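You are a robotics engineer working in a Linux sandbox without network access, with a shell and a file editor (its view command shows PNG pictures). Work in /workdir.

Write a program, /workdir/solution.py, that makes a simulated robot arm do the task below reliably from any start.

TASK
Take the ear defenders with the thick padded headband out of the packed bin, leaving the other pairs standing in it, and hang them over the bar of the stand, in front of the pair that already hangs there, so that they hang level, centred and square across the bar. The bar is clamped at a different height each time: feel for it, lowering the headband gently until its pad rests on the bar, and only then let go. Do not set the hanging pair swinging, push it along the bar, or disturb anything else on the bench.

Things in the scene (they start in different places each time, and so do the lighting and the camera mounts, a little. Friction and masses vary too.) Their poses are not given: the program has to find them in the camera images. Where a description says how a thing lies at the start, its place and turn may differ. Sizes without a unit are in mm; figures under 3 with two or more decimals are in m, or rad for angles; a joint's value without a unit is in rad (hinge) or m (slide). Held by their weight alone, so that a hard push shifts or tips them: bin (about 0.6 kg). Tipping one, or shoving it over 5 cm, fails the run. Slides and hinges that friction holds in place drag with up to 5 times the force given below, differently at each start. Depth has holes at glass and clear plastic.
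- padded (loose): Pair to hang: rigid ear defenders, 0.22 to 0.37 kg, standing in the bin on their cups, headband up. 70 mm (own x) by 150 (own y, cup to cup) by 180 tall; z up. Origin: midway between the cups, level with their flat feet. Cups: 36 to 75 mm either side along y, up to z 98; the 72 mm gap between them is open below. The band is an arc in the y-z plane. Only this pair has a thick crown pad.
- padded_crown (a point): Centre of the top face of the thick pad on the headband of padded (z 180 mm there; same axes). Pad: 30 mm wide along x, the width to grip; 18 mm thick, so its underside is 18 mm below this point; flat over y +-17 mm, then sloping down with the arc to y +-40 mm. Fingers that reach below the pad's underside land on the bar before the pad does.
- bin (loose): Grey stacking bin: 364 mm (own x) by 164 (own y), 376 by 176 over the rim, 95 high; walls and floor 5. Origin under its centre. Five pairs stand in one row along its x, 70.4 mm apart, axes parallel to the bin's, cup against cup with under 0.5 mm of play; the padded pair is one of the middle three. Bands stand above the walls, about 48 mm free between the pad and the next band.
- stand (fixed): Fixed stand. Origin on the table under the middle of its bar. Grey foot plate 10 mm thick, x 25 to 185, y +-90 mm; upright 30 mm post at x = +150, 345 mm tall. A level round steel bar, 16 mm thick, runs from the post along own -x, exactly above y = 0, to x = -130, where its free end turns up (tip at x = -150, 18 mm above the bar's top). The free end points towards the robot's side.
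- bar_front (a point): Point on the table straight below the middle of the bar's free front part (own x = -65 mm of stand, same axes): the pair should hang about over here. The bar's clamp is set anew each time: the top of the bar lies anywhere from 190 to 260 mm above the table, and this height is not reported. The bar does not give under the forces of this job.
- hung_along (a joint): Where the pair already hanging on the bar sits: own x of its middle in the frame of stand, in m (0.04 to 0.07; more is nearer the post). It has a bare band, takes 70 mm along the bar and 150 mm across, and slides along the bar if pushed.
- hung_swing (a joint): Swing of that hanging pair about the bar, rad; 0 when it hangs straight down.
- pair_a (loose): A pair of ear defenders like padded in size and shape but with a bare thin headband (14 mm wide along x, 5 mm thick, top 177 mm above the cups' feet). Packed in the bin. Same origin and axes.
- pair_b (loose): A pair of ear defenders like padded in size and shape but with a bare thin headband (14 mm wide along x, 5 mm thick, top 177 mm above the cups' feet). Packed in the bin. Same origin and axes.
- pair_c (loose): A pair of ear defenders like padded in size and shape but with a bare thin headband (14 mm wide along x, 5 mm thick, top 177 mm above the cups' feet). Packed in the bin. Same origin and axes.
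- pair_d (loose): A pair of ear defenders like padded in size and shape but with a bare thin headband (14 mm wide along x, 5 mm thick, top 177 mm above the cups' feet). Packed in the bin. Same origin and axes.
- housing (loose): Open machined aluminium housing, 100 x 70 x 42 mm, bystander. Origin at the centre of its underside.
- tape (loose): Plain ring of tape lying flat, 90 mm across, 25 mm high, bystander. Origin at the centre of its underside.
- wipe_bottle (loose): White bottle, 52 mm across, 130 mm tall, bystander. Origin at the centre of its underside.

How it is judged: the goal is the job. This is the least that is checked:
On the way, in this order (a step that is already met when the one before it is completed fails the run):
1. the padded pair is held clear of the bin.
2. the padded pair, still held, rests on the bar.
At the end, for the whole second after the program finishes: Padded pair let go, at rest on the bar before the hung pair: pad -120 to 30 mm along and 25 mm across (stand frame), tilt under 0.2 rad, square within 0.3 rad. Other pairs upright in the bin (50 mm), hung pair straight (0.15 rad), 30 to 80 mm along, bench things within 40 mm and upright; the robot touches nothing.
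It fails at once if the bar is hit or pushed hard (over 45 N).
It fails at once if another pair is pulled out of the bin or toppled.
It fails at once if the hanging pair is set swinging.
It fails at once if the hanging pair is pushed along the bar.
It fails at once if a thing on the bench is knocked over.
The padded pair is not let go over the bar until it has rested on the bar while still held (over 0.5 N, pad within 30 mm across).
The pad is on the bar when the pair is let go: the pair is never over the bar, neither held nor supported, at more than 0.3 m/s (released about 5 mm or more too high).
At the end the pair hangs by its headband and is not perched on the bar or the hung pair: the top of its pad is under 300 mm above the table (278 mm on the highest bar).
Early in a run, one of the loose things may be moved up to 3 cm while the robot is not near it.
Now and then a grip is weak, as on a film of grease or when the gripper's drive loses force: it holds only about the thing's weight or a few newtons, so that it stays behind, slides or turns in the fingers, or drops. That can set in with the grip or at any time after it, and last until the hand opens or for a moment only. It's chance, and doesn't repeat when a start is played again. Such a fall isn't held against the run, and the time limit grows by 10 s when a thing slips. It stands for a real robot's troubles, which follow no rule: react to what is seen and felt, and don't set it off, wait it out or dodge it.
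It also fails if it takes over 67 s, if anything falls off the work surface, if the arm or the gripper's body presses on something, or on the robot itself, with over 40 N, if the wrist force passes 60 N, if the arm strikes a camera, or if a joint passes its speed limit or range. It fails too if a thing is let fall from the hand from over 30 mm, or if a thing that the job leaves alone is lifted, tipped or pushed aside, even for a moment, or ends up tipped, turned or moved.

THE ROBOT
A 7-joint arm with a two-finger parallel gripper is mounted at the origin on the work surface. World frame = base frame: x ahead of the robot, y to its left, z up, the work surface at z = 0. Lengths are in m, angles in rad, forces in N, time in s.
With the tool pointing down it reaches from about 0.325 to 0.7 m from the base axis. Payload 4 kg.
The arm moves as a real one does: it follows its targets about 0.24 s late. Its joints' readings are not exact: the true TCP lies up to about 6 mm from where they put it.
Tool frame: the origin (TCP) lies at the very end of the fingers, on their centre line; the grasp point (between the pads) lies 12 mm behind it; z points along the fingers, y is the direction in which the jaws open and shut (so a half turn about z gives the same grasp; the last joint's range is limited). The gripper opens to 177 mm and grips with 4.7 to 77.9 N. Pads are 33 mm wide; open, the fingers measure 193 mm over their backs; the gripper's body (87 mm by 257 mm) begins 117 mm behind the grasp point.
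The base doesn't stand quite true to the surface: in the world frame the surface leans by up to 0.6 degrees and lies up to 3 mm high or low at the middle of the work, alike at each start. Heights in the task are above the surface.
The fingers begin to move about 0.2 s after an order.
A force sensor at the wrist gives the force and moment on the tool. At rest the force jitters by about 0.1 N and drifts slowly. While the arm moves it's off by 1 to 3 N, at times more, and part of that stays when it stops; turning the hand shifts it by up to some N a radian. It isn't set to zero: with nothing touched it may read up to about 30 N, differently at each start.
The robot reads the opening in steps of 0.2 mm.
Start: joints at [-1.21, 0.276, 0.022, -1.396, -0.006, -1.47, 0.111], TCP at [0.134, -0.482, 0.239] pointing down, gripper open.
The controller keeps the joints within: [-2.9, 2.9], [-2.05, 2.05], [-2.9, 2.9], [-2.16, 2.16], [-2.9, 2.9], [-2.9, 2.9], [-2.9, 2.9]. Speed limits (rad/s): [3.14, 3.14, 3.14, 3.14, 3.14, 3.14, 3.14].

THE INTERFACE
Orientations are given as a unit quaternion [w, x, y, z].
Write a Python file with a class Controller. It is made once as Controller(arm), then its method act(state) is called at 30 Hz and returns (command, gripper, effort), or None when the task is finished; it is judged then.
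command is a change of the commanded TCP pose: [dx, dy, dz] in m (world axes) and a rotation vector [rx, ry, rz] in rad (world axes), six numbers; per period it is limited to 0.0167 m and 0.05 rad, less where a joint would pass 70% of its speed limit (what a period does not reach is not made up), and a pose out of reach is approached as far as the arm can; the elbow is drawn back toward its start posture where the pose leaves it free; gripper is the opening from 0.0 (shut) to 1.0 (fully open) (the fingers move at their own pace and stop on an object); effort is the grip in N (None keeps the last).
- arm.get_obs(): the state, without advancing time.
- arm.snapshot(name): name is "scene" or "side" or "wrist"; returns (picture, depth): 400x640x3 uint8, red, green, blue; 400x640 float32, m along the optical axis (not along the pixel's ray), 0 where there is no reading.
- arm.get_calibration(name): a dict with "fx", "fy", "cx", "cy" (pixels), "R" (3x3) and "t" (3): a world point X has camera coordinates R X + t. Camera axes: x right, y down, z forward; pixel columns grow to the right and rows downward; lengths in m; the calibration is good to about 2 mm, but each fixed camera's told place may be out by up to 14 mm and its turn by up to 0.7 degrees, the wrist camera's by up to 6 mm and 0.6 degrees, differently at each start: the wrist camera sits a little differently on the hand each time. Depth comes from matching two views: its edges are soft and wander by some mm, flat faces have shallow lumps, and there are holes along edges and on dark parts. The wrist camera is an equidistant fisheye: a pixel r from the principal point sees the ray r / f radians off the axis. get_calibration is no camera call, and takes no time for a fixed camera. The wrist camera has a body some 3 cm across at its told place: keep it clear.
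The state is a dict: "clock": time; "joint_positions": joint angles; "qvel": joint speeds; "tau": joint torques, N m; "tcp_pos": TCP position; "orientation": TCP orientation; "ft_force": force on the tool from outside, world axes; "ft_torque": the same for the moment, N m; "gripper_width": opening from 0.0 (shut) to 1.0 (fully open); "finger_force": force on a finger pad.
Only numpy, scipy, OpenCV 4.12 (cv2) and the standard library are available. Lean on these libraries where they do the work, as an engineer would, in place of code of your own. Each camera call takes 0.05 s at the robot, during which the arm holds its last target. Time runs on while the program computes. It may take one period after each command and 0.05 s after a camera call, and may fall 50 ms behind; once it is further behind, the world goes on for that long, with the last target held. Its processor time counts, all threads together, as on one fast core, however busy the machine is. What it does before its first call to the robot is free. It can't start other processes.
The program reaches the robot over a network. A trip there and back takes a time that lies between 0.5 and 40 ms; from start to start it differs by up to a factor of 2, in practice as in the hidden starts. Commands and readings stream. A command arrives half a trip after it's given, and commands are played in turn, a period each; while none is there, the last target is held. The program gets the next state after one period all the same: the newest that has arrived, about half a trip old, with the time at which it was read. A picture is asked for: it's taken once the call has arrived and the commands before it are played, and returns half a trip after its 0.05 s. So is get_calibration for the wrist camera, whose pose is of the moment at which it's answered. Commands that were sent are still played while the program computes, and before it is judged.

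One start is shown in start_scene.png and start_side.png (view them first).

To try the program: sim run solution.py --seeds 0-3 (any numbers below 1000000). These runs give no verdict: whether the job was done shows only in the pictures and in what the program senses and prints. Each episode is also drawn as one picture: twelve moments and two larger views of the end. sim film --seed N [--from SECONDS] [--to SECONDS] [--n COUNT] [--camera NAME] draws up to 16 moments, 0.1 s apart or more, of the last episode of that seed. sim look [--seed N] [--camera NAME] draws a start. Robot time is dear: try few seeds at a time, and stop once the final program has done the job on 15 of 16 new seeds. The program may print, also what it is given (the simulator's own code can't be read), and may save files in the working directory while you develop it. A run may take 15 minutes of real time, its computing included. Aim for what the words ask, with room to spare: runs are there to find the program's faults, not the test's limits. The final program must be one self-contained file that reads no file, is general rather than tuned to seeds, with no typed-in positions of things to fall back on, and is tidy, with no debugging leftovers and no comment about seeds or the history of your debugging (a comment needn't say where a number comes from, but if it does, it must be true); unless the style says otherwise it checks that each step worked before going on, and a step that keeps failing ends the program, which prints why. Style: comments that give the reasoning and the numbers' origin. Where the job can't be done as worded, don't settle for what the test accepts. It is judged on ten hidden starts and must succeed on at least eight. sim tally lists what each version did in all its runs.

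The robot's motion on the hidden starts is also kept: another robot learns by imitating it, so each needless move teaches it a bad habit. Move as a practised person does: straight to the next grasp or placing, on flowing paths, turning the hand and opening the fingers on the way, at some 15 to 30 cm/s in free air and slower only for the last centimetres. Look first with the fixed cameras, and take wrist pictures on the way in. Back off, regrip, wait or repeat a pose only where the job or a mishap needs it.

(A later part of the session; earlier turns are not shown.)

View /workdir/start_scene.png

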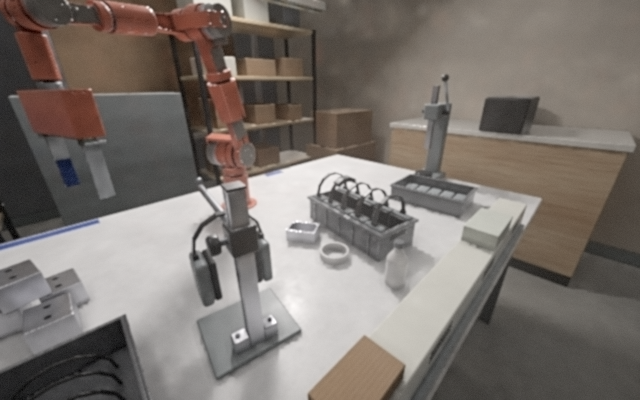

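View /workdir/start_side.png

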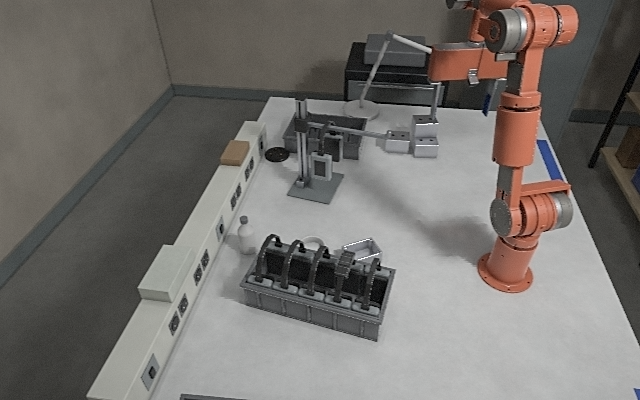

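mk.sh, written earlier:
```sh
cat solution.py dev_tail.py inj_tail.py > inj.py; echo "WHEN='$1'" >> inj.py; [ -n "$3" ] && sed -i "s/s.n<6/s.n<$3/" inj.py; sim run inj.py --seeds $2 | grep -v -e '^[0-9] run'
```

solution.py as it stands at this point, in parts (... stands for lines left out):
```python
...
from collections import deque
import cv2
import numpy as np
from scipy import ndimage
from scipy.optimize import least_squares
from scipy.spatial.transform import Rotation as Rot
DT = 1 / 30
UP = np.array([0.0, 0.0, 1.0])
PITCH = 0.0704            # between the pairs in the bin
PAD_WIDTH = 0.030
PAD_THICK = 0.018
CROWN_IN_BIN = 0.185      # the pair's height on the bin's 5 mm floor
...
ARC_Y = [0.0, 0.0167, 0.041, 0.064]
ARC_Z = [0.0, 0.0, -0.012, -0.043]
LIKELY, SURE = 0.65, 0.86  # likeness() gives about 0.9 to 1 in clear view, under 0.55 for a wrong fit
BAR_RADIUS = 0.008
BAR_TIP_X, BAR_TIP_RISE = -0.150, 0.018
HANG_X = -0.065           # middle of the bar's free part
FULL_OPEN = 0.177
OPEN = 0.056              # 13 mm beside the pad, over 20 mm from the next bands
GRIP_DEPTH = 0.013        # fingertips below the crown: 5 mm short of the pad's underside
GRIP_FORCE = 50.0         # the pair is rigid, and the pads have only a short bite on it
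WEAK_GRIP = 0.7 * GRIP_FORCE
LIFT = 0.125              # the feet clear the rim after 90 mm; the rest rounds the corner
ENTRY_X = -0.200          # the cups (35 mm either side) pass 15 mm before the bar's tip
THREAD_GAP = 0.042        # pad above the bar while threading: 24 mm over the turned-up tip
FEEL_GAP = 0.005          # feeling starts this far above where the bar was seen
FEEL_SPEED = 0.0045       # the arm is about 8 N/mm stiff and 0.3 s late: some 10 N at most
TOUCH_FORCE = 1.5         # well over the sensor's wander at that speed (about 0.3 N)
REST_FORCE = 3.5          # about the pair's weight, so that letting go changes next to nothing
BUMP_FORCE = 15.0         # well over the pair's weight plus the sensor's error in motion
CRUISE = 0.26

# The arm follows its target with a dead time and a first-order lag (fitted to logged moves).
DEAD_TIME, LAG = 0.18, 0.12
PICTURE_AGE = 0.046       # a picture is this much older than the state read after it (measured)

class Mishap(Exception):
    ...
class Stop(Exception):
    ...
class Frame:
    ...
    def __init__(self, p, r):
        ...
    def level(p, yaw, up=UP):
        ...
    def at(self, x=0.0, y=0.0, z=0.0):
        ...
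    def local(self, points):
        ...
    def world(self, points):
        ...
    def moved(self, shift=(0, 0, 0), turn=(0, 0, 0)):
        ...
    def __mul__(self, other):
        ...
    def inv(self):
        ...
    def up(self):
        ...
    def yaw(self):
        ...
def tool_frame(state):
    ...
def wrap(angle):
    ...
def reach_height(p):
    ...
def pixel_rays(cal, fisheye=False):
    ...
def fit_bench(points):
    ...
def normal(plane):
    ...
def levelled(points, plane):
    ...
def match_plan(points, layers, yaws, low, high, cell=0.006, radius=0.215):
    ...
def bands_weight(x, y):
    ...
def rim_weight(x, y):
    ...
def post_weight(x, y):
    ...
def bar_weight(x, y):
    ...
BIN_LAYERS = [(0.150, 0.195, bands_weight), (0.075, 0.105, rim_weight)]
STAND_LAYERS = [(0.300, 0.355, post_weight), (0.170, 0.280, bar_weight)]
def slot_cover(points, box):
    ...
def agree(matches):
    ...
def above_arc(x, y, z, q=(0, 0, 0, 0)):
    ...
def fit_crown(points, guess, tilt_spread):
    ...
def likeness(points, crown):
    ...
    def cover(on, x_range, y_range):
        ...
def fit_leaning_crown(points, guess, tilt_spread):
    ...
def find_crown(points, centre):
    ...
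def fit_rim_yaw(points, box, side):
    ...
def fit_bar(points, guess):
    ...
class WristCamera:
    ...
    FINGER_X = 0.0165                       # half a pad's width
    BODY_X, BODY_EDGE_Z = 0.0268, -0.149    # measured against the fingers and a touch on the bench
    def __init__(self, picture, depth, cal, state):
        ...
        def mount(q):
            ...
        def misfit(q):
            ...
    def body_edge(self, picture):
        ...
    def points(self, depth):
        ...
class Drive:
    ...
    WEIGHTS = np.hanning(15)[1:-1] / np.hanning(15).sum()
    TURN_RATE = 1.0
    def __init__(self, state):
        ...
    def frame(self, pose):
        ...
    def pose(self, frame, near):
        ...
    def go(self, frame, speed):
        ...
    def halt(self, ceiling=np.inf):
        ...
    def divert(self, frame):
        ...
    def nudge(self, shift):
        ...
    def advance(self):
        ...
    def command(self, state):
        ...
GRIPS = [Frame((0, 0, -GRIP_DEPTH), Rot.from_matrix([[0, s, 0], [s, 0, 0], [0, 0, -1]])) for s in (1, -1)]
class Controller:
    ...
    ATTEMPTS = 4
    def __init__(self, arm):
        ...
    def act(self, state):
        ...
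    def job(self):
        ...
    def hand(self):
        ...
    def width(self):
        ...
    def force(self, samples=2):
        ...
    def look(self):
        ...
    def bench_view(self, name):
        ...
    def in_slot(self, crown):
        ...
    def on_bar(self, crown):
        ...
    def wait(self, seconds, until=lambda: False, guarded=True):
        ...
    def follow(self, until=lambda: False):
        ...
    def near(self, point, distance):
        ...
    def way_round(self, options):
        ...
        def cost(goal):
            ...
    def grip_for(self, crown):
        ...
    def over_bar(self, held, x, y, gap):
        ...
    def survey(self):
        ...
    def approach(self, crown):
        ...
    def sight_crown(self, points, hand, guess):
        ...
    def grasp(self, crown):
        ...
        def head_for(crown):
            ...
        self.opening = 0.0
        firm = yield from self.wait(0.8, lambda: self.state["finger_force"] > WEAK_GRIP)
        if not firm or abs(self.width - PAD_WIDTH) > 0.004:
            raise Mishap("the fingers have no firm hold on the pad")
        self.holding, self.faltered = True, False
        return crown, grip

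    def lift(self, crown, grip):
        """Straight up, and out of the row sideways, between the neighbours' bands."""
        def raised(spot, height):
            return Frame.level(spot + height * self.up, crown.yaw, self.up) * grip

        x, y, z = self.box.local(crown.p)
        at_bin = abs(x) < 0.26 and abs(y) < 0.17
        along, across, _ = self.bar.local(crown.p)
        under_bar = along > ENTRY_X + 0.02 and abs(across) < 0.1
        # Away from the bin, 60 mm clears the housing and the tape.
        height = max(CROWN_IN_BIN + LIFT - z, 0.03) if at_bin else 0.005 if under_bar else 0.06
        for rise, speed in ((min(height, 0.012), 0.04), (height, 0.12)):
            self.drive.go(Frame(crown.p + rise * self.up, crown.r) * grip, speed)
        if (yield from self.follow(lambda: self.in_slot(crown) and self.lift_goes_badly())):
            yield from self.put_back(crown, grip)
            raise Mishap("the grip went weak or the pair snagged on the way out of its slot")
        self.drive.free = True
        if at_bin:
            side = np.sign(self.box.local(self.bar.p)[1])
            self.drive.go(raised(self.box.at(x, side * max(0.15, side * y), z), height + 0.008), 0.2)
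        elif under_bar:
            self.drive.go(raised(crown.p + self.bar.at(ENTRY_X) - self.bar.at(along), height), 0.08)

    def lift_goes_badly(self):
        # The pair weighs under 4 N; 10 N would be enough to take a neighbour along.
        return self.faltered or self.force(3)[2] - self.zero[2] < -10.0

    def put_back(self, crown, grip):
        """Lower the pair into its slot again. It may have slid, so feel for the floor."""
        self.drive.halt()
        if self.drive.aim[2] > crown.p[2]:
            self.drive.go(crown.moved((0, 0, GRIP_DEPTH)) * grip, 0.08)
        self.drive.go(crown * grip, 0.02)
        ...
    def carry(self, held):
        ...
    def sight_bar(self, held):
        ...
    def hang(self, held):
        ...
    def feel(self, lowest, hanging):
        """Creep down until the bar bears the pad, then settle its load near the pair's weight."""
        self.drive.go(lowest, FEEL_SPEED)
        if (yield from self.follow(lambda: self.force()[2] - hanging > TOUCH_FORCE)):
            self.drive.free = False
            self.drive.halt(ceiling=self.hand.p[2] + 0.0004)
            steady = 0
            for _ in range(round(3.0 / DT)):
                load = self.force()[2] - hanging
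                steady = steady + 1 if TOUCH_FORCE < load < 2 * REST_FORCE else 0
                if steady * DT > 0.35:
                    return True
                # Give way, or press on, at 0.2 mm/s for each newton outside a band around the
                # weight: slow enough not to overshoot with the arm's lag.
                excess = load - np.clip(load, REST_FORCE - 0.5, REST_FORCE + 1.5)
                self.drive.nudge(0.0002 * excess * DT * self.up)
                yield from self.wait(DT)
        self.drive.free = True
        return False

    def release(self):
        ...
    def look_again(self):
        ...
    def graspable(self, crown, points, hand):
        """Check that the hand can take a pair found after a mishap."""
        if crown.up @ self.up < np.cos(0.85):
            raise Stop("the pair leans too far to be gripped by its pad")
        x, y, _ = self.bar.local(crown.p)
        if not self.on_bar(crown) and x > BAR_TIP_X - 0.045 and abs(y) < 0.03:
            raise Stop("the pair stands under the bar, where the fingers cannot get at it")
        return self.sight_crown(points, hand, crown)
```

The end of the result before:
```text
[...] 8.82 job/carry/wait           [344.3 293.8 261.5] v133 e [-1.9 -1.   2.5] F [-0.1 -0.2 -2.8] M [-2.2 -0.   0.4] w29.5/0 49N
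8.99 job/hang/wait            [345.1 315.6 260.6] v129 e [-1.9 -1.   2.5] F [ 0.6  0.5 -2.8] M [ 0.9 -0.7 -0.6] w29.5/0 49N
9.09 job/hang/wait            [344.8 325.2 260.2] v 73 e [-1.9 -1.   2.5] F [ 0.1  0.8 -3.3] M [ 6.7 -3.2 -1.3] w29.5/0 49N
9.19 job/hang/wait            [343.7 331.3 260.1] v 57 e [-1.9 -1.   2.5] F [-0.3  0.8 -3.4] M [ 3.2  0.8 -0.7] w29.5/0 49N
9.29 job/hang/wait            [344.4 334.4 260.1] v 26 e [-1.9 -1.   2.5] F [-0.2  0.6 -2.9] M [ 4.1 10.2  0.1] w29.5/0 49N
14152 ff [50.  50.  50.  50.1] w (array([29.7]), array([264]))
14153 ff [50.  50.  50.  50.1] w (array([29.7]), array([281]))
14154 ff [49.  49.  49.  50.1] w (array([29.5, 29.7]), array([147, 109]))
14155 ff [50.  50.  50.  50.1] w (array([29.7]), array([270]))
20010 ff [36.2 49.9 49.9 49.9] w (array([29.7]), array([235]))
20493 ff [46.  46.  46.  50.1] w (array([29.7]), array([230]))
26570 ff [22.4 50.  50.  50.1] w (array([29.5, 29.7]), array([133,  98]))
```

```bash
cd /workdir; python3 - <<'E'
s=open('solution.py').read()
def rep(a,b):
    global s
    assert s.count(a)==1,a
    s=s.replace(a,b)
rep("REST_FORCE = 3.5          # about the pair's weight, so that letting go changes next to nothing\n","REST_FORCE = (3.0, 6.0)   # once or twice the pair's weight, so that letting go changes little\n")
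rep("self.hand.p[2] + 0.0004","self.hand.p[2] + 0.0001")
rep("TOUCH_FORCE < load < 2 * REST_FORCE","TOUCH_FORCE < load < REST_FORCE[1] + 2.5")
rep('''                # Give way, or press on, at 0.2 mm/s for each newton outside a band around the
                # weight: slow enough not to overshoot with the arm's lag.
                excess = load - np.clip(load, REST_FORCE - 0.5, REST_FORCE + 1.5)
                self.drive.nudge(0.0002 * excess * DT * self.up)
''','''                # Give way, or press on, at 0.3 mm/s for each newton outside the band: slow
                # enough not to overshoot it with the arm's lag.
                self.drive.nudge(0.0003 * (load - np.clip(load, *REST_FORCE)) * DT * self.up)
''')
open('solution.py','w').write(s)
E
sh mk.sh 'b[2]>0.27' 25 | tee out.txt
cat solution.py dev_tail.py > inj.py; cat >> inj.py <<'E'

_Dev=Controller
class Controller(_Dev):
    first=True
    def over_bar(s,held,x,y,gap): return super().over_bar(held,x,y+0.008*s.first,gap)
    def release(s):
        s.first=False
        yield from super().release()
E
sim run inj.py --seeds 26 | tee -a out.txt;  sh mk.sh 'abs(c[1])<0.3' 27-28 | tee -a out.txt; python3 swing.py $(grep -o 'log [0-9]*' out.txt | cut -c5-)
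```

```text
seed 25: stopped at 13.86 s: the arm or the gripper's body pressed on something with over 40 N (13.86 s, 0.52 s of it while the program computed)
  peaks (forces smoothed over 0.04 s; joint_speed as a share of its limit): {'wrist_N': 44.5, 'joint_speed': 0.67}
  printed:
    3.74 crown [621.4  98.8 184.4] yaw -57.2 hand [-17.  -1.  93.] guess [ 2.  3. -0.] [0.01 0.  ]
    4.64 crown [621.8  99.9 184.1] yaw -54.6 hand [-3.  3. 24.] guess [-0. -1.  0.] [0.01 0.  ]
    inject 7.3083 [ 0.068 -0.002  0.273] [0.142 0.431 0.071]
    attempt 1: the pair slipped out of the fingers
    9.62 crown [626.7 173.2 195.3] yaw 3139.7 hand [  7. 149.  71.] guess [-0.  1. -0.] [0.02 0.66]
    11.26 crown [628.3 174.7 197.3] yaw 3085.8 hand [ 2. 11. 16.] guess [ 2. -0. -3.] [0.05 0.66]
    attempt 2: the hand met something unexpected
seed 25 drawn, picture: /workdir/pics/film_48_25.png
seed 26: stopped at 27.71 s: the program stopped with an error, or used up its computing time (27.71 s, 1.24 s of it while the program computed)
  peaks (forces smoothed over 0.04 s; joint_speed as a share of its limit): {'wrist_N': 5.66, 'joint_speed': 0.28}
  printed:
    Traceback (most recent call last):
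      File "/workdir/inj.py", line 1032, in act
        _pk.dump(dict(log=s.log,pics=s.pics,cals=s.cals,bar=fr(s.bar),box=fr(s.box)),open('/workdir/data/r%d.pkl'%n,'wb'))
        ~~~~~~~~^^^^^^^^^^^^^^^^^^^^^^^^^^^^^^^^^^^^^^^^^^^^^^^^^^^^^^^^^^^^^^^^^^^^^^^^^^^^^^^^^^^^^^^^^^^^^^^^^^^^^^^^^^
    OSError: [Errno 27] File too large
    4.20 crown [424.  313.2 186.5] yaw 81.8 hand [-10.  -2.  90.] guess [ 5.  4. -0.] [0.01 0.  ]
    5.07 crown [423.7 313.2 186.6] yaw 81.8 hand [-1.  3. 23.] guess [ 0. -0. -0.] [0.01 0.  ]
    10.03 bar d [-0.3  1.6  2.8] dyaw -31 held [ -1.4   0.  -14.5] roll 0.007 hand [-204.   25.   44.] h 0.221
    11.76 bar d [0.9 0.9 0.4] dyaw -3 held [ -1.6   0.  -14.4] roll 0.004 hand [-65.   6.  23.] h 0.221
    attempt 1: the pair hangs askew or swings
    18.16 crown [ 447.9 -104.   239.1] yaw 2986.4 hand [-0.  3. 52.] guess [ 0.  0. -0.] [0.01 0.  ]
    19.21 crown [ 447.8 -103.8  238.8] yaw 3000.2 hand [-0.  1. 24.] guess [-0.  0.  0.] [0.01 0.  ]
    21.48 bar d [ 0.7  0.  -0.2] dyaw -2 held [  0.2   0.  -13.3] roll -0.071 hand [-66.   2.  24.] h 0.221
    the pair hangs on the bar
    END [-64.7   0.7  18.1  -3.4  -2.2  -1.8]
    log 27866 q6 1.65 q7 2.41 weak [] 0
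seed 26 drawn, picture: /workdir/pics/film_49_26.png
1 run
seed 27: ran (25.01 s, 0.49 s of it while the program computed)
  peaks (forces smoothed over 0.04 s; joint_speed as a share of its limit): {'wrist_N': 6.76, 'joint_speed': 0.35}
  printed:
    2.98 crown [ 591.9 -233.7  182.6] yaw -72.4 hand [-15.  -1.  95.] guess [4. 2. 1.] [ 0.02 -0.  ]
    3.96 crown [ 593.2 -233.5  182.9] yaw -74.7 hand [-2.  1. 22.] guess [-1. -0. -0.] [ 0.02 -0.  ]
    inject 7.5583 [0.063 0.137 0.302] [ 0.119 -0.295  0.084]
    attempt 1: the pair slipped out of the fingers
    9.72 crown [537.6 -34.7 191.8] yaw 2886.0 hand [ 33. -97. 127.] guess [-0. -0.  0.] [-0.03 -0.18]
    11.29 crown [538.5 -34.7 190.4] yaw 2916.6 hand [ 3. -5. 22.] guess [ 1. -0.  1.] [-0.02 -0.2 ]
    15.27 bar d [ 13.2 -13.1   0.9] dyaw 15 held [ -0.5   0.  -13.5] roll -0.002 hand [-214.   -6.   47.] h 0.219
    17.17 bar d [ 1.1 -0.   1.3] dyaw 3 held [ -0.7   0.  -13.4] roll -0.006 hand [-65.  -1.  21.] h 0.220
    the pair hangs on the bar
    END [-65.3  -0.9  18.5   7.6   5.5  -7.1]
    log 31239 q6 1.84 q7 2.47 weak [(7.7917, 'job/carry/follow/wait', 8.737374991178513)] 8
seed 28: ran (26.27 s, 0.42 s of it while the program computed)
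  peaks (forces smoothed over 0.04 s; joint_speed as a share of its limit): {'wrist_N': 3.26, 'joint_speed': 0.37}
  printed:
    4.12 crown [439.5 265.5 186.3] yaw -190.3 hand [-7.  2. 91.] guess [4. 1. 0.] [0.01 0.01]
    5.07 crown [439.5 265.8 186.4] yaw -188.4 hand [-1.  5. 22.] guess [ 0. -0. -0.] [0.01 0.01]
    inject 9.0333 [-0.099 -0.225  0.305] [-0.025  0.297  0.058]
    attempt 1: the pair slipped out of the fingers
    11.41 crown [309.4   7.7 196.1] yaw -2892.9 hand [ 10.  59. 148.] guess [ 0. -0.  0.] [-0.06  0.32]
    12.91 crown [311.6   8.3 196.5] yaw -2906.6 hand [ 1.  2. 21.] guess [ 2. -0. -0.] [-0.06  0.33]
    16.56 bar d [10.2 -3.2 -0.4] dyaw 4 held [  0.4   0.  -14.2] roll 0.005 hand [-213.   22.   48.] h 0.250
    18.37 bar d [1.1 0.6 0.9] dyaw -5 held [  0.1   0.  -14.1] roll 0.004 hand [-66.  -1.  22.] h 0.251
    the pair hangs on the bar
    END [-65.2  -0.3  18.2   3.2  -1.4   2.4]
    log 31240 q6 1.76 q7 2.60 weak [(9.2667, 'job/carry/follow/wait', 9.222779721021652)] 8
seed 27 drawn, picture: /workdir/pics/film_51_27.png
seed 28 drawn, picture: /workdir/pics/film_51_28.png
Traceback (most recent call last):
  File "/workdir/swing.py", line 5, in <module>
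    d=pickle.load(open('data/r%s.pkl'%n,'rb'));P=[p for p in d['pics'] if p[4]=='look'];L=d['log'];bar=Frame(d['bar'][0],Rot.from_quat(d['bar'][1]))
_pickle.UnpicklingError: pickle data was truncated
```

```bash
cd /workdir; rm -f data/r27866.pkl; sim film --seed 25 --from 9.5 --to 13.8 --n 8 --camera side
```

View /workdir/pics/film_48_25.png

```text
picture: /workdir/pics/part_2_25.png
```

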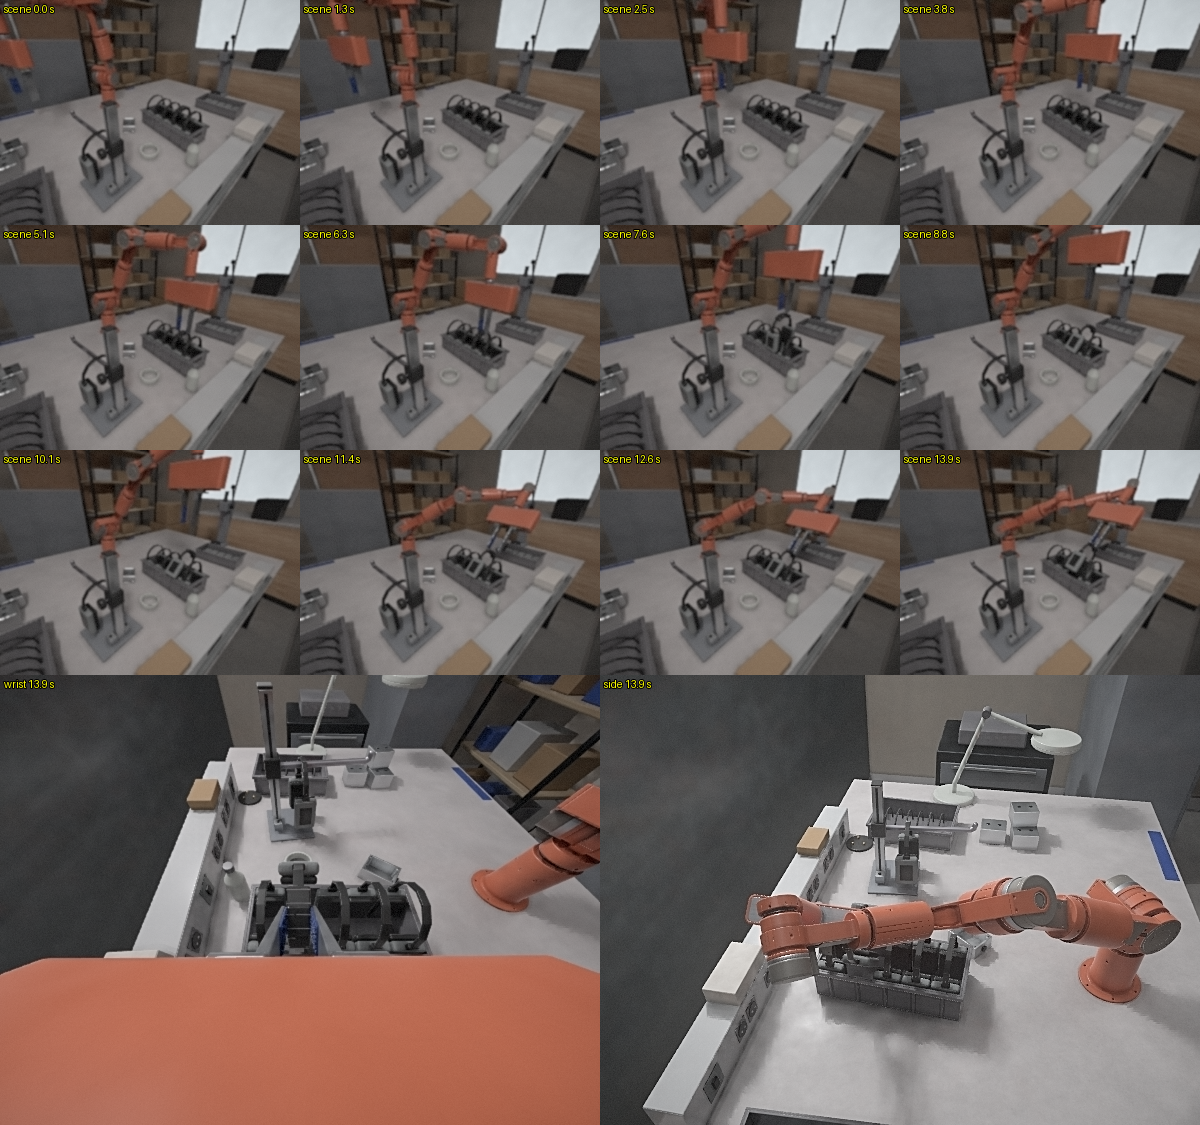

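```bash
cd /workdir; python3 - <<'E'
s=open('solution.py').read()
def rep(a,b):
    global s
    assert s.count(a)==1,a
    s=s.replace(a,b)
a=s.index("    def lift(self");b=s.index("    def lift_goes_badly")
s=s[:a]+'''    def lift(self, crown, grip):
        """Straight up, and out of the row sideways, between the neighbours' bands."""
        def raised(spot, height):
            return Frame.level(spot + height * self.up, crown.yaw, self.up) * grip

        # A pair that leans after a fall is righted about its lower foot as it rises.
        foot = min(([0, y, -0.18] for y in (0.06, -0.06)), key=lambda foot: crown.at(*foot)[2])
        spot = crown.p + (crown.at(*foot) - Frame.level(crown.p, crown.yaw, self.up).at(*foot)) * [1, 1, 0]
        x, y, z = self.box.local(spot)
        at_bin = abs(x) < 0.26 and abs(y) < 0.17
        along, across, _ = self.bar.local(spot)
        under_bar = along > ENTRY_X + 0.02 and abs(across) < 0.1
        # Away from the bin, 60 mm clears the housing and the tape.
        height = max(CROWN_IN_BIN + LIFT - z, 0.03) if at_bin else 0.005 if under_bar else 0.06
        if self.in_slot(crown):
            self.drive.go(raised(spot, 0.012), 0.04)
        self.drive.go(raised(spot, height), 0.12)
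        if (yield from self.follow(lambda: self.in_slot(crown) and self.lift_goes_badly())):
            yield from self.put_back(crown, grip)
            raise Mishap("the grip went weak or the pair snagged on the way out of its slot")
        self.drive.free = True
        if at_bin:
            side = np.sign(self.box.local(self.bar.p)[1])
            self.drive.go(raised(self.box.at(x, side * max(0.15, side * y), z), height + 0.008), 0.2)
        elif under_bar:
            self.drive.go(raised(spot + self.bar.at(ENTRY_X) - self.bar.at(along), height), 0.08)

'''+s[b:]
rep('''        if crown.up @ self.up < np.cos(0.85):
''','''        # The wrist is 0.389 behind the TCP and at most 0.824 from the shoulder.
        stretch = np.linalg.norm(crown.at(z=0.389 - GRIP_DEPTH) - 0.234 * UP)
        if not self.on_bar(crown) and (crown.up @ self.up < np.cos(0.85) or stretch > 0.82):
''')
rep('raise Stop("the pair leans too far to be gripped by its pad")','raise Stop("the pair leans too far, or stands too far out, to be gripped by its pad")')
open('solution.py','w').write(s)
E
sed -i 's/range(22)/range(4)/' dev_tail.py; sh mk.sh 'b[2]>0.27' 25;  sh mk.sh 'b[2]>0.27' 7; sed -n '/^GRIPS/,$p' solution.py
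```

```text
seed 25: ran (25.48 s, 1.05 s of it while the program computed)
  peaks (forces smoothed over 0.04 s; joint_speed as a share of its limit): {'wrist_N': 8.63, 'joint_speed': 0.26}
  printed:
    3.88 crown [621.2  98.4 184.4] yaw -52.7 hand [-18.  -6.  94.] guess [ 3.  0. -0.] [0.01 0.  ]
    4.81 crown [621.9  99.9 184.3] yaw -61.1 hand [-3.  2. 23.] guess [-1. -2.  0.] [0.01 0.  ]
    inject 7.4417 [0.068 0.001 0.273] [0.158 0.429 0.072]
    attempt 1: the pair slipped out of the fingers
    10.62 crown [626.8 171.4 195.3] yaw 3115.3 hand [  1. 148.  73.] guess [-0. -0.  0.] [0.02 0.66]
    12.16 crown [627.7 173.6 197.8] yaw 3079.7 hand [ 1. 11. 16.] guess [ 1. -0. -3.] [0.04 0.66]
    17.67 bar d [15.2  5.1 -2.1] dyaw -26 held [ -0.8   0.  -14.1] roll -0.003 hand [-217.   13.   49.] h 0.200
    19.50 bar d [ 1.7 -0.3  0.2] dyaw 2 held [ -1.1   0.  -13.9] roll -0.008 hand [-67.  -2.  24.] h 0.200
    the pair hangs on the bar
    END [-65.2  -0.   18.2   6.   -3.4  -3.3]
    log 3375 q6 2.04 q7 2.14 weak [(7.675, 'job/carry/follow/wait', 0.0)] 8
seed 25 drawn, picture: /workdir/pics/film_52_25.png
seed 7: ran (13.74 s, 0.94 s of it while the program computed)
  peaks (forces smoothed over 0.04 s; joint_speed as a share of its limit): {'wrist_N': 4.0, 'joint_speed': 0.26}
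  printed:
    2.44 crown [ 437.6 -246.2  182.7] yaw -115.6 hand [-5. -0. 94.] guess [ 5.  2. -0.] [ 0.02 -0.  ]
    3.38 crown [ 438.2 -246.1  182.9] yaw -113.3 hand [ 0.  2. 23.] guess [-1. -0. -0.] [ 0.02 -0.  ]
    attempt 1: the grip went weak or the pair snagged on the way out of its slot
    5.91 crown [ 437.9 -246.3  183.1] yaw -112.3 hand [-1. -0. 33.] guess [-0. -0. -0.] [ 0.02 -0.  ]
    6.91 crown [ 438.1 -246.2  182.9] yaw -110.0 hand [-0. -0. 23.] guess [-0. -0.  0.] [ 0.02 -0.  ]
    inject 9.5417 [-0.075 -0.001  0.27 ] [-0.151 -0.443  0.047]
    attempt 2: the pair slipped out of the fingers
    stopped: the pair leans too far, or stands too far out, to be gripped by its pad
    log 4679 q6 1.76 q7 1.53 weak [(4.775, 'job/lift/put_back/wait', 28.140359222888947)] 9
seed 7 drawn, picture: /workdir/pics/film_53_7.png
GRIPS = [Frame((0, 0, -GRIP_DEPTH), Rot.from_matrix([[0, s, 0], [s, 0, 0], [0, 0, -1]])) for s in (1, -1)]


class Controller:
    """Each step is a generator that yields once a period; the drive moves on meanwhile."""
    ATTEMPTS = 4

    def __init__(self, arm):
        self.arm = arm
        self.state = self.drive = self.camera = self.zero = None
        self.forces = deque(maxlen=10)
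        self.opening, self.squeeze = OPEN, 0.0
        self.holding = False
        self.faltered = False             # the grip's force has dropped since this was cleared
        self.box = self.bar = None        # the bin on the bench; the stand at the bar's top
        self.up = UP                      # the bench's normal
        self.steps = self.job()

    def act(self, state):
        if self.holding and state["finger_force"] < WEAK_GRIP <= self.squeeze:
            self.faltered = True
        self.state, self.squeeze = state, state["finger_force"]
        self.forces.append(state["ft_force"])
        try:
            next(self.steps)
        except StopIteration:
            return None
        except (Stop, Mishap) as why:
            print("stopped:", why)
            return None
        return self.drive.command(self.state), self.opening / FULL_OPEN, GRIP_FORCE

    def job(self):
        crown = self.survey()
        for attempt in range(self.ATTEMPTS):
            try:
                crown = yield from (self.look_again() if attempt else self.approach(crown))
                crown, grip = yield from self.grasp(crown)
                held = grip.inv()
                if not self.on_bar(crown):
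                    yield from self.lift(crown, grip)
                    held = yield from self.carry(held)
                yield from self.hang(held)
                yield from self.release()
                print("the pair hangs on the bar")
                return
            except Mishap as why:
                print(f"attempt {attempt + 1}: {why}")
                if self.holding:
                    self.drive.halt()
                    yield from self.wait(0.5, guarded=False)
                    raise Stop("the pair is still in the hand and cannot be put down safely")
        raise Stop("out of attempts")

    # ---- senses

    @property
    def hand(self):
        return tool_frame(self.state)

    @property
    def width(self):
        return self.state["gripper_width"] * FULL_OPEN

    def force(self, samples=2):
        return np.mean(list(self.forces)[-samples:], axis=0)

    def look(self):
        """A wrist picture as world points, and the hand's pose when it was taken."""
        # The call holds up the commands for two periods: make one up before it, one after.
        self.drive.periods = 2
        yield
        before, started = self.hand, self.state["clock"]
        _, depth = self.arm.snapshot("wrist")
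        self.state = self.arm.get_obs()
        self.drive.periods = 2
        share = 1 - PICTURE_AGE / max(self.state["clock"] - started, PICTURE_AGE)
        step = before.inv() * self.hand
        hand = before.moved(share * step.p, share * step.r.as_rotvec())
        return hand.world(self.camera.points(depth)), hand

    def bench_view(self, name):
        """What a fixed camera sees on the bench, with z as height above it."""
        _, depth = self.arm.snapshot(name)
        cal = self.arm.get_calibration(name)
        ok = (depth > 0) & (depth < 2.0)
        points = (pixel_rays(cal)[ok] * depth[ok, None] - cal["t"]) @ cal["R"]
        radius = np.hypot(points[:, 0], points[:, 1])
        points = points[(radius > 0.2) & (radius < 0.9) & (points[:, 0] > 0.1)]
        points = levelled(points, fit_bench(points))
        on_hand = ((np.linalg.norm(points[:, :2] - self.hand.p[:2], axis=1) < 0.15)
                   & (points[:, 2] > self.hand.p[2] - 0.03))
        return points[(points[:, 2] > 0.05) & ~on_hand]

    def in_slot(self, crown):
        offset = self.box.local(crown.p) - [0, 0, CROWN_IN_BIN]
        return np.all(np.abs(offset) < [0.11, 0.02, 0.008]) and crown.up @ self.up > np.cos(0.1)

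    def on_bar(self, crown):
        x, y, z = self.bar.local(crown.p)
        return BAR_TIP_X - 0.01 < x < 0.05 and abs(y) < 0.05 and z > 0.0

    # ---- moves

    def wait(self, seconds, until=lambda: False, guarded=True):
        """Let the drive run until something is so (True) or the time is up (False)."""
        for _ in range(round(seconds / DT)):
            if until():
                return True
            yield
            if self.holding and self.width < PAD_WIDTH - 0.004:
                self.holding = False
                raise Mishap("the pair slipped out of the fingers")
            if guarded and np.linalg.norm(self.force() - self.zero) > BUMP_FORCE:
                self.drive.halt()
                raise Mishap("the hand met something unexpected")
        return until()

    def follow(self, until=lambda: False):
        """Run the aim to the end of its legs. The arm trails it, so further legs flow on."""
        yield from self.wait(20.0, lambda: until() or not self.drive.legs)
        return until()

    def near(self, point, distance):
        return lambda: np.linalg.norm(self.hand.p - point) < distance

    def way_round(self, options):
        """Of two hand poses half a turn apart: the nearer one that the last joint can reach."""
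        now = self.drive.pose(self.hand, self.drive.aim)

        def cost(goal):
            turn = self.drive.pose(goal, now)[5] - now[5]
            swing = np.arctan2(goal.p[1], goal.p[0]) - np.arctan2(now[1], now[0])
            return abs(turn) + 20 * max(0.0, abs(self.state["joint_positions"][6] + swing - turn) - 2.8)
        return int(np.argmin([cost(goal) for goal in options]))

    def grip_for(self, crown):
        return GRIPS[self.way_round([crown * grip for grip in GRIPS])]

    def over_bar(self, held, x, y, gap):
        """The hand's pose that puts the pad's underside `gap` above the bar, square to it."""
        return self.bar.moved((x, y, gap + PAD_THICK)) * held.inv()

    # ---- steps

    def survey(self):
        """Find the stand and the bin with the fixed cameras; returns the crown's rough frame."""
        self.camera = WristCamera(*self.arm.snapshot("wrist"), self.arm.get_calibration("wrist"), self.arm.get_obs())
        views = [self.bench_view(name) for name in ("scene", "side")]
        # Both lie within the arm's reach, with their long axes roughly towards the robot.
        area = np.array([0.3, -0.5]), np.array([0.72, 0.5])
        yaws = np.radians(np.arange(-36, 37, 4))
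        boxes = [match_plan(view, BIN_LAYERS, yaws, *area) for view in views]
        stands = [match_plan(view, STAND_LAYERS, yaws, *area) for view in views]
        if max(m[0] for m in boxes) < 150 or max(m[0] for m in stands) < 80:
            raise Stop("the fixed cameras do not show the bin and the stand")
        self.box, stand = agree(boxes), agree(stands)
        tops = []
        for view, (_, seen) in zip(views, stands):
            x, y, z = seen.local(view).T
            bar = (x > -0.12) & (x < 0.0) & (np.abs(y) < 0.012) & (z > 0.17) & (z < 0.28)
            if bar.sum() > 10 and np.linalg.norm(seen.p - stand.p) < 0.05:
                tops.append(np.percentile(z[bar], 90))
        if not tops:
            raise Stop("the fixed cameras do not show the bar")
        # Soft depth edges make so thin a thing look low, so the higher reading is the better.
        self.bar = stand.moved((0, 0, max(tops)))
        slot = np.argmax(sum(slot_cover(view, box) for view, (_, box) in zip(views, boxes))) - 1
        self.state = self.arm.get_obs()
        self.zero = self.state["ft_force"]
        self.drive = Drive(self.state)
        return self.box.moved((slot * PITCH, 0, CROWN_IN_BIN))

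    def approach(self, crown):
        """From the start to above the bin, where the wrist camera finds the pad afresh."""
        grip = self.grip_for(crown)
        above = crown.moved((0, 0, 0.11)) * grip
        start, end = self.bar.local(np.array([self.hand.p, above.p]))
        if start[1] * end[1] < 0:
            # The way crosses the line of the bar: pass well over it, if not well before it.
            share = start[1] / (start[1] - end[1])
            x, _, z = start + share * (end - start)
            if x > BAR_TIP_X - 0.07 and z < BAR_TIP_RISE + 0.05:
                pose = self.drive.aim + share * (self.drive.pose(above, self.drive.aim) - self.drive.aim)
                pose[:3] = self.bar.at(x, 0, BAR_TIP_RISE + 0.05)
                self.drive.go(self.drive.frame(pose), CRUISE)
        self.drive.go(above, CRUISE)
        self.drive.go(crown.moved((0, 0, 0.045)) * grip, 0.08)
        yield from self.wait(8.0, lambda: np.linalg.norm((self.hand.p - above.p)[:2]) < 0.025)
        points, hand = yield from self.look()

        # The work is spread over several periods so that the arm keeps moving.
        x, y, _ = self.box.local(points).T
        plane = fit_bench(points[((np.abs(x) > 0.24) | (np.abs(y) > 0.14)) & (np.hypot(x, y) < 0.4)])
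        self.up = normal(plane)
        self.bar = Frame.level(self.bar.p, self.bar.yaw, self.up)
        points = points[(np.abs(x) < 0.28) & (np.abs(y) < 0.18)]
        yield
        # The whole row is matched, since the bin may have been moved by half a slot.
        flat = levelled(points, plane)
        score, box = match_plan(flat, BIN_LAYERS, self.box.yaw + np.radians(np.arange(-9, 10, 3)),
                                self.box.p[:2] - 0.06, self.box.p[:2] + 0.06)
        if score < 150:
            raise Stop("the wrist camera does not show the bin")
        slot = np.argmax(slot_cover(flat, box)) - 1
        self.box = Frame.level(np.r_[box.p[:2], box.p[:2] @ plane[:2] + plane[2]], box.yaw, self.up)
        yield
        return self.sight_crown(points, hand, self.box.moved((slot * PITCH, 0, CROWN_IN_BIN)))

    def sight_crown(self, points, hand, guess):
        if not self.in_slot(guess):
            crown = fit_leaning_crown(points, guess, 0.1)[1]
            if crown is None:
                raise Mishap("the pad is not where it was expected")
            # On the bar it may swing, and level fingertips stay clear of the bar whatever its roll.
            return Frame.level(crown.p, crown.yaw, self.up) if self.on_bar(crown) else crown
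        # A pair in its slot stands level and in line with the bin, which shows far better.
        crown = fit_crown(points, Frame.level(guess.p, guess.yaw, self.up), tilt_spread=0.005)
        camera = self.box.local(hand.at(*self.camera.mount.p))
        yaw = fit_rim_yaw(points, self.box, np.sign(camera[1]))
        return Frame.level(crown.p, crown.yaw if yaw is None else yaw, self.up)

    def grasp(self, crown):
        """Straddle the pad, with a last look on the way down, and close on it."""
        def head_for(crown):
            grip = self.grip_for(crown)
            self.drive.legs.clear()
            if crown.local(self.drive.aim[:3])[2] > 0.015:
                self.drive.go(crown.moved((0, 0, GRIP_DEPTH + 0.015)) * grip, speed)
            self.drive.go(crown * grip, 0.045)
            return grip

        distance = np.linalg.norm(self.drive.aim[:3] - crown.p)
        speed = np.clip(1.2 * distance, 0.07, 0.15)
        head_for(crown)
        yield from self.wait(4.0, self.near(crown.p, 0.028))
        crown = self.sight_crown(*(yield from self.look()), crown)
        grip = head_for(crown)
        goal = (crown * grip).p
        yield from self.wait(2.0, self.near(goal, 0.010))
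        self.opening = PAD_WIDTH + 0.008
        if not (yield from self.wait(1.5, self.near(goal, 0.0025))):
            raise Mishap("the fingers did not get down beside the pad")
        # The last millimetres are closed slowly so as not to jolt the packed row.
        while self.opening > PAD_WIDTH - 0.006:
            self.opening -= 0.04 * DT
            yield
        self.drive.free = False
        self.opening = 0.0
        firm = yield from self.wait(0.8, lambda: self.state["finger_force"] > WEAK_GRIP)
        if not firm or abs(self.width - PAD_WIDTH) > 0.004:
            raise Mishap("the fingers have no firm hold on the pad")
        self.holding, self.faltered = True, False
        return crown, grip

    def lift(self, crown, grip):
        """Straight up, and out of the row sideways, between the neighbours' bands."""
        def raised(spot, height):
            return Frame.level(spot + height * self.up, crown.yaw, self.up) * grip

        # A pair that leans after a fall is righted about its lower foot as it rises.
        foot = min(([0, y, -0.18] for y in (0.06, -0.06)), key=lambda foot: crown.at(*foot)[2])
        spot = crown.p + (crown.at(*foot) - Frame.level(crown.p, crown.yaw, self.up).at(*foot)) * [1, 1, 0]
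        x, y, z = self.box.local(spot)
        at_bin = abs(x) < 0.26 and abs(y) < 0.17
        along, across, _ = self.bar.local(spot)
        under_bar = along > ENTRY_X + 0.02 and abs(across) < 0.1
        # Away from the bin, 60 mm clears the housing and the tape.
        height = max(CROWN_IN_BIN + LIFT - z, 0.03) if at_bin else 0.005 if under_bar else 0.06
        if self.in_slot(crown):
            self.drive.go(raised(spot, 0.012), 0.04)
        self.drive.go(raised(spot, height), 0.12)
        if (yield from self.follow(lambda: self.in_slot(crown) and self.lift_goes_badly())):
            yield from self.put_back(crown, grip)
            raise Mishap("the grip went weak or the pair snagged on the way out of its slot")
        self.drive.free = True
        if at_bin:
            side = np.sign(self.box.local(self.bar.p)[1])
            self.drive.go(raised(self.box.at(x, side * max(0.15, side * y), z), height + 0.008), 0.2)
        elif under_bar:
            self.drive.go(raised(spot + self.bar.at(ENTRY_X) - self.bar.at(along), height), 0.08)

    def lift_goes_badly(self):
        # The pair weighs under 4 N; 10 N would be enough to take a neighbour along.
        return self.faltered or self.force(3)[2] - self.zero[2] < -10.0

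    def put_back(self, crown, grip):
        """Lower the pair into its slot again. It may have slid, so feel for the floor."""
        self.drive.halt()
        if self.drive.aim[2] > crown.p[2]:
            self.drive.go(crown.moved((0, 0, GRIP_DEPTH)) * grip, 0.08)
        self.drive.go(crown * grip, 0.02)
        yield from self.wait(3.0, lambda: self.force()[2] - self.zero[2] > 4.0 or (
            not self.drive.legs and self.near((crown * grip).p, 0.003)()))
        self.holding = False

    def carry(self, held):
        """To just before the bar's free end. `held` is the crown's frame in the hand."""
        ways = [held, held.moved(turn=(0, 0, np.pi))]
        held = ways[self.way_round([self.over_bar(way, ENTRY_X, 0, THREAD_GAP) for way in ways])]
        x, y, _ = self.bar.local((self.drive.legs[-1][0] if self.drive.legs else self.drive.aim)[:3])
        side = np.sign(y)
        # The two pairs are 150 mm across: pass the hanging one with 40 mm between them.
        if x > -0.05 and np.interp(-0.05, [ENTRY_X, x], [0.09, abs(y)]) < 0.19:
            self.drive.go(self.over_bar(held, -0.05, side * 0.19, THREAD_GAP), CRUISE)
        if abs(y) > 0.09:
            self.drive.go(self.over_bar(held, ENTRY_X, side * 0.09, THREAD_GAP), CRUISE)
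        self.drive.go(self.over_bar(held, ENTRY_X, 0, THREAD_GAP), 0.13)
        yield from self.follow()
        # The hand's body hides the bar from the camera until it is nearly in line.
        yield from self.wait(1.5, self.near(self.drive.aim[:3], 0.04))
        held = yield from self.sight_bar(held)
        self.drive.go(self.over_bar(held, HANG_X - 0.025, 0, THREAD_GAP), 0.15)
        return held

    def sight_bar(self, held):
        """One picture for both the bar and the pad in the fingers; returns the latter."""
        for tries_left in (2, 1, 0):
            points, hand = yield from self.look()
            x, y, _ = hand.local(points).T
            along, across, _ = self.bar.local(points).T
            try:
                # The joints' errors tilt the picture differently here than over the bin.
                bench = ((along < 0.0) | (np.abs(across) > 0.11)) & (np.hypot(x, y) < 0.35)
                bench &= np.abs(self.box.local(points)[:, 1]) > 0.1
                level = Frame.level(self.bar.p, self.bar.yaw, normal(fit_bench(points[bench])))
                self.bar = fit_bar(points[(np.abs(y) > 0.03) | (np.abs(x) > 0.1)], level)
                yield
                # The fingers' faces beside the pad are left out; the cups show beyond them.
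                pair = (np.abs(y) < 0.012) | (np.abs(y) < 0.04) & (hand.local(points)[:, 2] > 0.03)
                crown = fit_leaning_crown(points[pair], hand * held, 0.05)[1]
                if crown is None:
                    raise Mishap("the pad is not to be seen between the fingers")
                break
            except Mishap:
                yield from self.wait(0.2)
                if not tries_left:
                    raise
        # The jaws fix everything but sliding and turning in their own plane.
        slid = held.inv() * hand.inv() * crown
        return held.moved((0, slid.p[1], slid.p[2]), (slid.r.as_rotvec()[0], 0, 0))

    def hang(self, held):
        """Centre the pad over the bar, feel for the bar, and leave the pad resting on it."""
        if not self.drive.legs:
            # Gripped again on the bar: lift it off before shifting it.
            ways = [held, held.moved(turn=(0, 0, np.pi))]
            held = ways[self.way_round([self.over_bar(way, HANG_X, 0, 0) for way in ways])]
            self.drive.go(Frame(self.hand.p + 0.02 * self.up, self.hand.r), 0.05)
            yield from self.follow()
            self.drive.free = True
        self.faltered = False
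        self.drive.go(self.over_bar(held, HANG_X, 0, 0.022), 0.08)
        self.drive.go(self.over_bar(held, HANG_X, 0, 0.010), 0.025)
        over = self.near(self.over_bar(held, HANG_X, 0, 0.020).p, 0.005)
        yield from self.wait(3.0, lambda: over() or self.faltered and self.on_bar(self.hand))
        in_air = np.median(self.forces, axis=0)[2]
        for _ in range(4):
            if self.faltered:
                # The pair may have slid down towards the bar: stop and see before going on.
                self.drive.halt()
                yield from self.wait(0.4)
                self.faltered = False
            held = yield from self.sight_bar(held)
            self.drive.legs.clear()
            if self.force(4)[2] - in_air < TOUCH_FORCE:
                x, _, gap = self.bar.local((self.hand * held).p) - [0, 0, PAD_THICK]
                if abs(x - HANG_X) > 0.01:
                    self.drive.go(self.over_bar(held, HANG_X, 0, max(gap, 0.015)), 0.08)
                self.drive.go(self.over_bar(held, HANG_X, 0, FEEL_GAP), 0.025)
                if (yield from self.follow(lambda: self.faltered)):
                    continue
            # The fresher reading is the better zero, unless the bar has the weight already.
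            hanging = self.force(10)[2]
            if (yield from self.feel(self.over_bar(held, HANG_X, 0, -0.008),
                                     hanging if hanging - in_air < TOUCH_FORCE else in_air)):
                return
        raise Mishap("the bar was not felt under the pad")

    def feel(self, lowest, hanging):
        """Creep down until the bar bears the pad, then settle its load near the pair's weight."""
        self.drive.go(lowest, FEEL_SPEED)
        if (yield from self.follow(lambda: self.force()[2] - hanging > TOUCH_FORCE)):
            self.drive.free = False
            self.drive.halt(ceiling=self.hand.p[2] + 0.0001)
            steady = 0
            for _ in range(round(3.0 / DT)):
                load = self.force()[2] - hanging
                steady = steady + 1 if TOUCH_FORCE < load < REST_FORCE[1] + 2.5 else 0
                if steady * DT > 0.35:
                    return True
                # Give way, or press on, at 0.3 mm/s for each newton outside the band: slow
                # enough not to overshoot it with the arm's lag.
                self.drive.nudge(0.0003 * (load - np.clip(load, *REST_FORCE)) * DT * self.up)
                yield from self.wait(DT)
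        self.drive.free = True
        return False

    def release(self):
        """Open, rise clear, and see that the pair hangs as it should."""
        self.holding = False
        self.opening = PAD_WIDTH
        while self.opening < OPEN:
            self.opening = min(OPEN, self.opening + 0.06 * DT)
            yield
        if not (yield from self.wait(1.0, lambda: self.width > PAD_WIDTH + 0.010)):
            raise Stop("the fingers do not open")
        self.drive.free = True
        clear = Frame(self.hand.p + 0.055 * self.up, self.hand.r)
        self.drive.go(clear, 0.12)
        yield from self.wait(2.0, self.near(clear.p, 0.02))
        # Two pictures a quarter of a swing (0.2 s) apart show a swing whatever its phase.
        rolls = []
        for _ in range(2):
            points, _ = yield from self.look()
            crown = fit_leaning_crown(points, self.bar.moved((HANG_X, 0, PAD_THICK)), 0.1)[1]
            if crown is None:
                raise Mishap("the pair is not where it was hung")
            pair = self.bar.inv() * crown
            roll, _, yaw = pair.r.as_rotvec()
            rolls.append(roll)
            if abs(pair.p[1]) > 0.006 or abs(yaw) > 0.12 or np.linalg.norm(rolls) > 0.06:
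                raise Mishap("the pair hangs askew or swings")
            yield from self.wait(0.1)

    def look_again(self):
        """After a mishap: open the hand and find the pair, at rest, wherever it now is."""
        where = self.hand
        self.drive.free = True
        if self.width > PAD_WIDTH - 0.004:
            # The pair may still be between the fingers: let go before rising.
            self.drive.halt()
            self.opening = OPEN
            yield from self.wait(0.8, lambda: self.width > PAD_WIDTH + 0.012, guarded=False)
        over_bar = self.on_bar(where)
        over_slot = np.all(np.abs(self.box.local(where.p)[:2]) < [0.11, 0.02])
        floor = self.bar.p[2] + 0.07 if over_bar else self.box.p[2] + CROWN_IN_BIN + 0.04
        above = Frame(np.r_[where.p[:2], max(where.p[2], floor)], where.r)
        # From further back the hand hides less of the bench.
        back = Frame(above.at(x=-0.06) + 0.05 * UP, above.r)
        for spot in (above, back) if over_bar or over_slot else (back, above):
            self.drive.divert(spot)
            # Shut fingers open only once they are clear of the pad, which they would push along.
            yield from self.wait(1.0, self.near(spot.p, 0.02), guarded=False)
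            self.opening = OPEN
            yield from self.wait(1.5, lambda: self.near(spot.p, 0.008)() and self.width > OPEN - 0.004, guarded=False)
            last, misses = None, 0
            for _ in range(25):
                points, hand = yield from self.look()
                crown = find_crown(points[hand.local(points)[:, 2] > 0.01], where.p)
                if crown is None:
                    misses += 1
                    if misses == 3:
                        break
                elif self.in_slot(crown) or (last is not None and np.linalg.norm(crown.p - last.p) < 0.0015
                                             and crown.up @ last.up > np.cos(0.04)):
                    return self.graspable(crown, points, hand)
                last = crown
                yield from self.wait(0.15)
        raise Stop("the pair is nowhere to be seen upright; it has probably fallen over")

    def graspable(self, crown, points, hand):
        """Check that the hand can take a pair found after a mishap."""
        # The wrist is 0.389 behind the TCP and at most 0.824 from the shoulder.
        stretch = np.linalg.norm(crown.at(z=0.389 - GRIP_DEPTH) - 0.234 * UP)
        if not self.on_bar(crown) and (crown.up @ self.up < np.cos(0.85) or stretch > 0.82):
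            raise Stop("the pair leans too far, or stands too far out, to be gripped by its pad")
        x, y, _ = self.bar.local(crown.p)
        if not self.on_bar(crown) and x > BAR_TIP_X - 0.045 and abs(y) < 0.03:
            raise Stop("the pair stands under the bar, where the fingers cannot get at it")
        return self.sight_crown(points, hand, crown)
```

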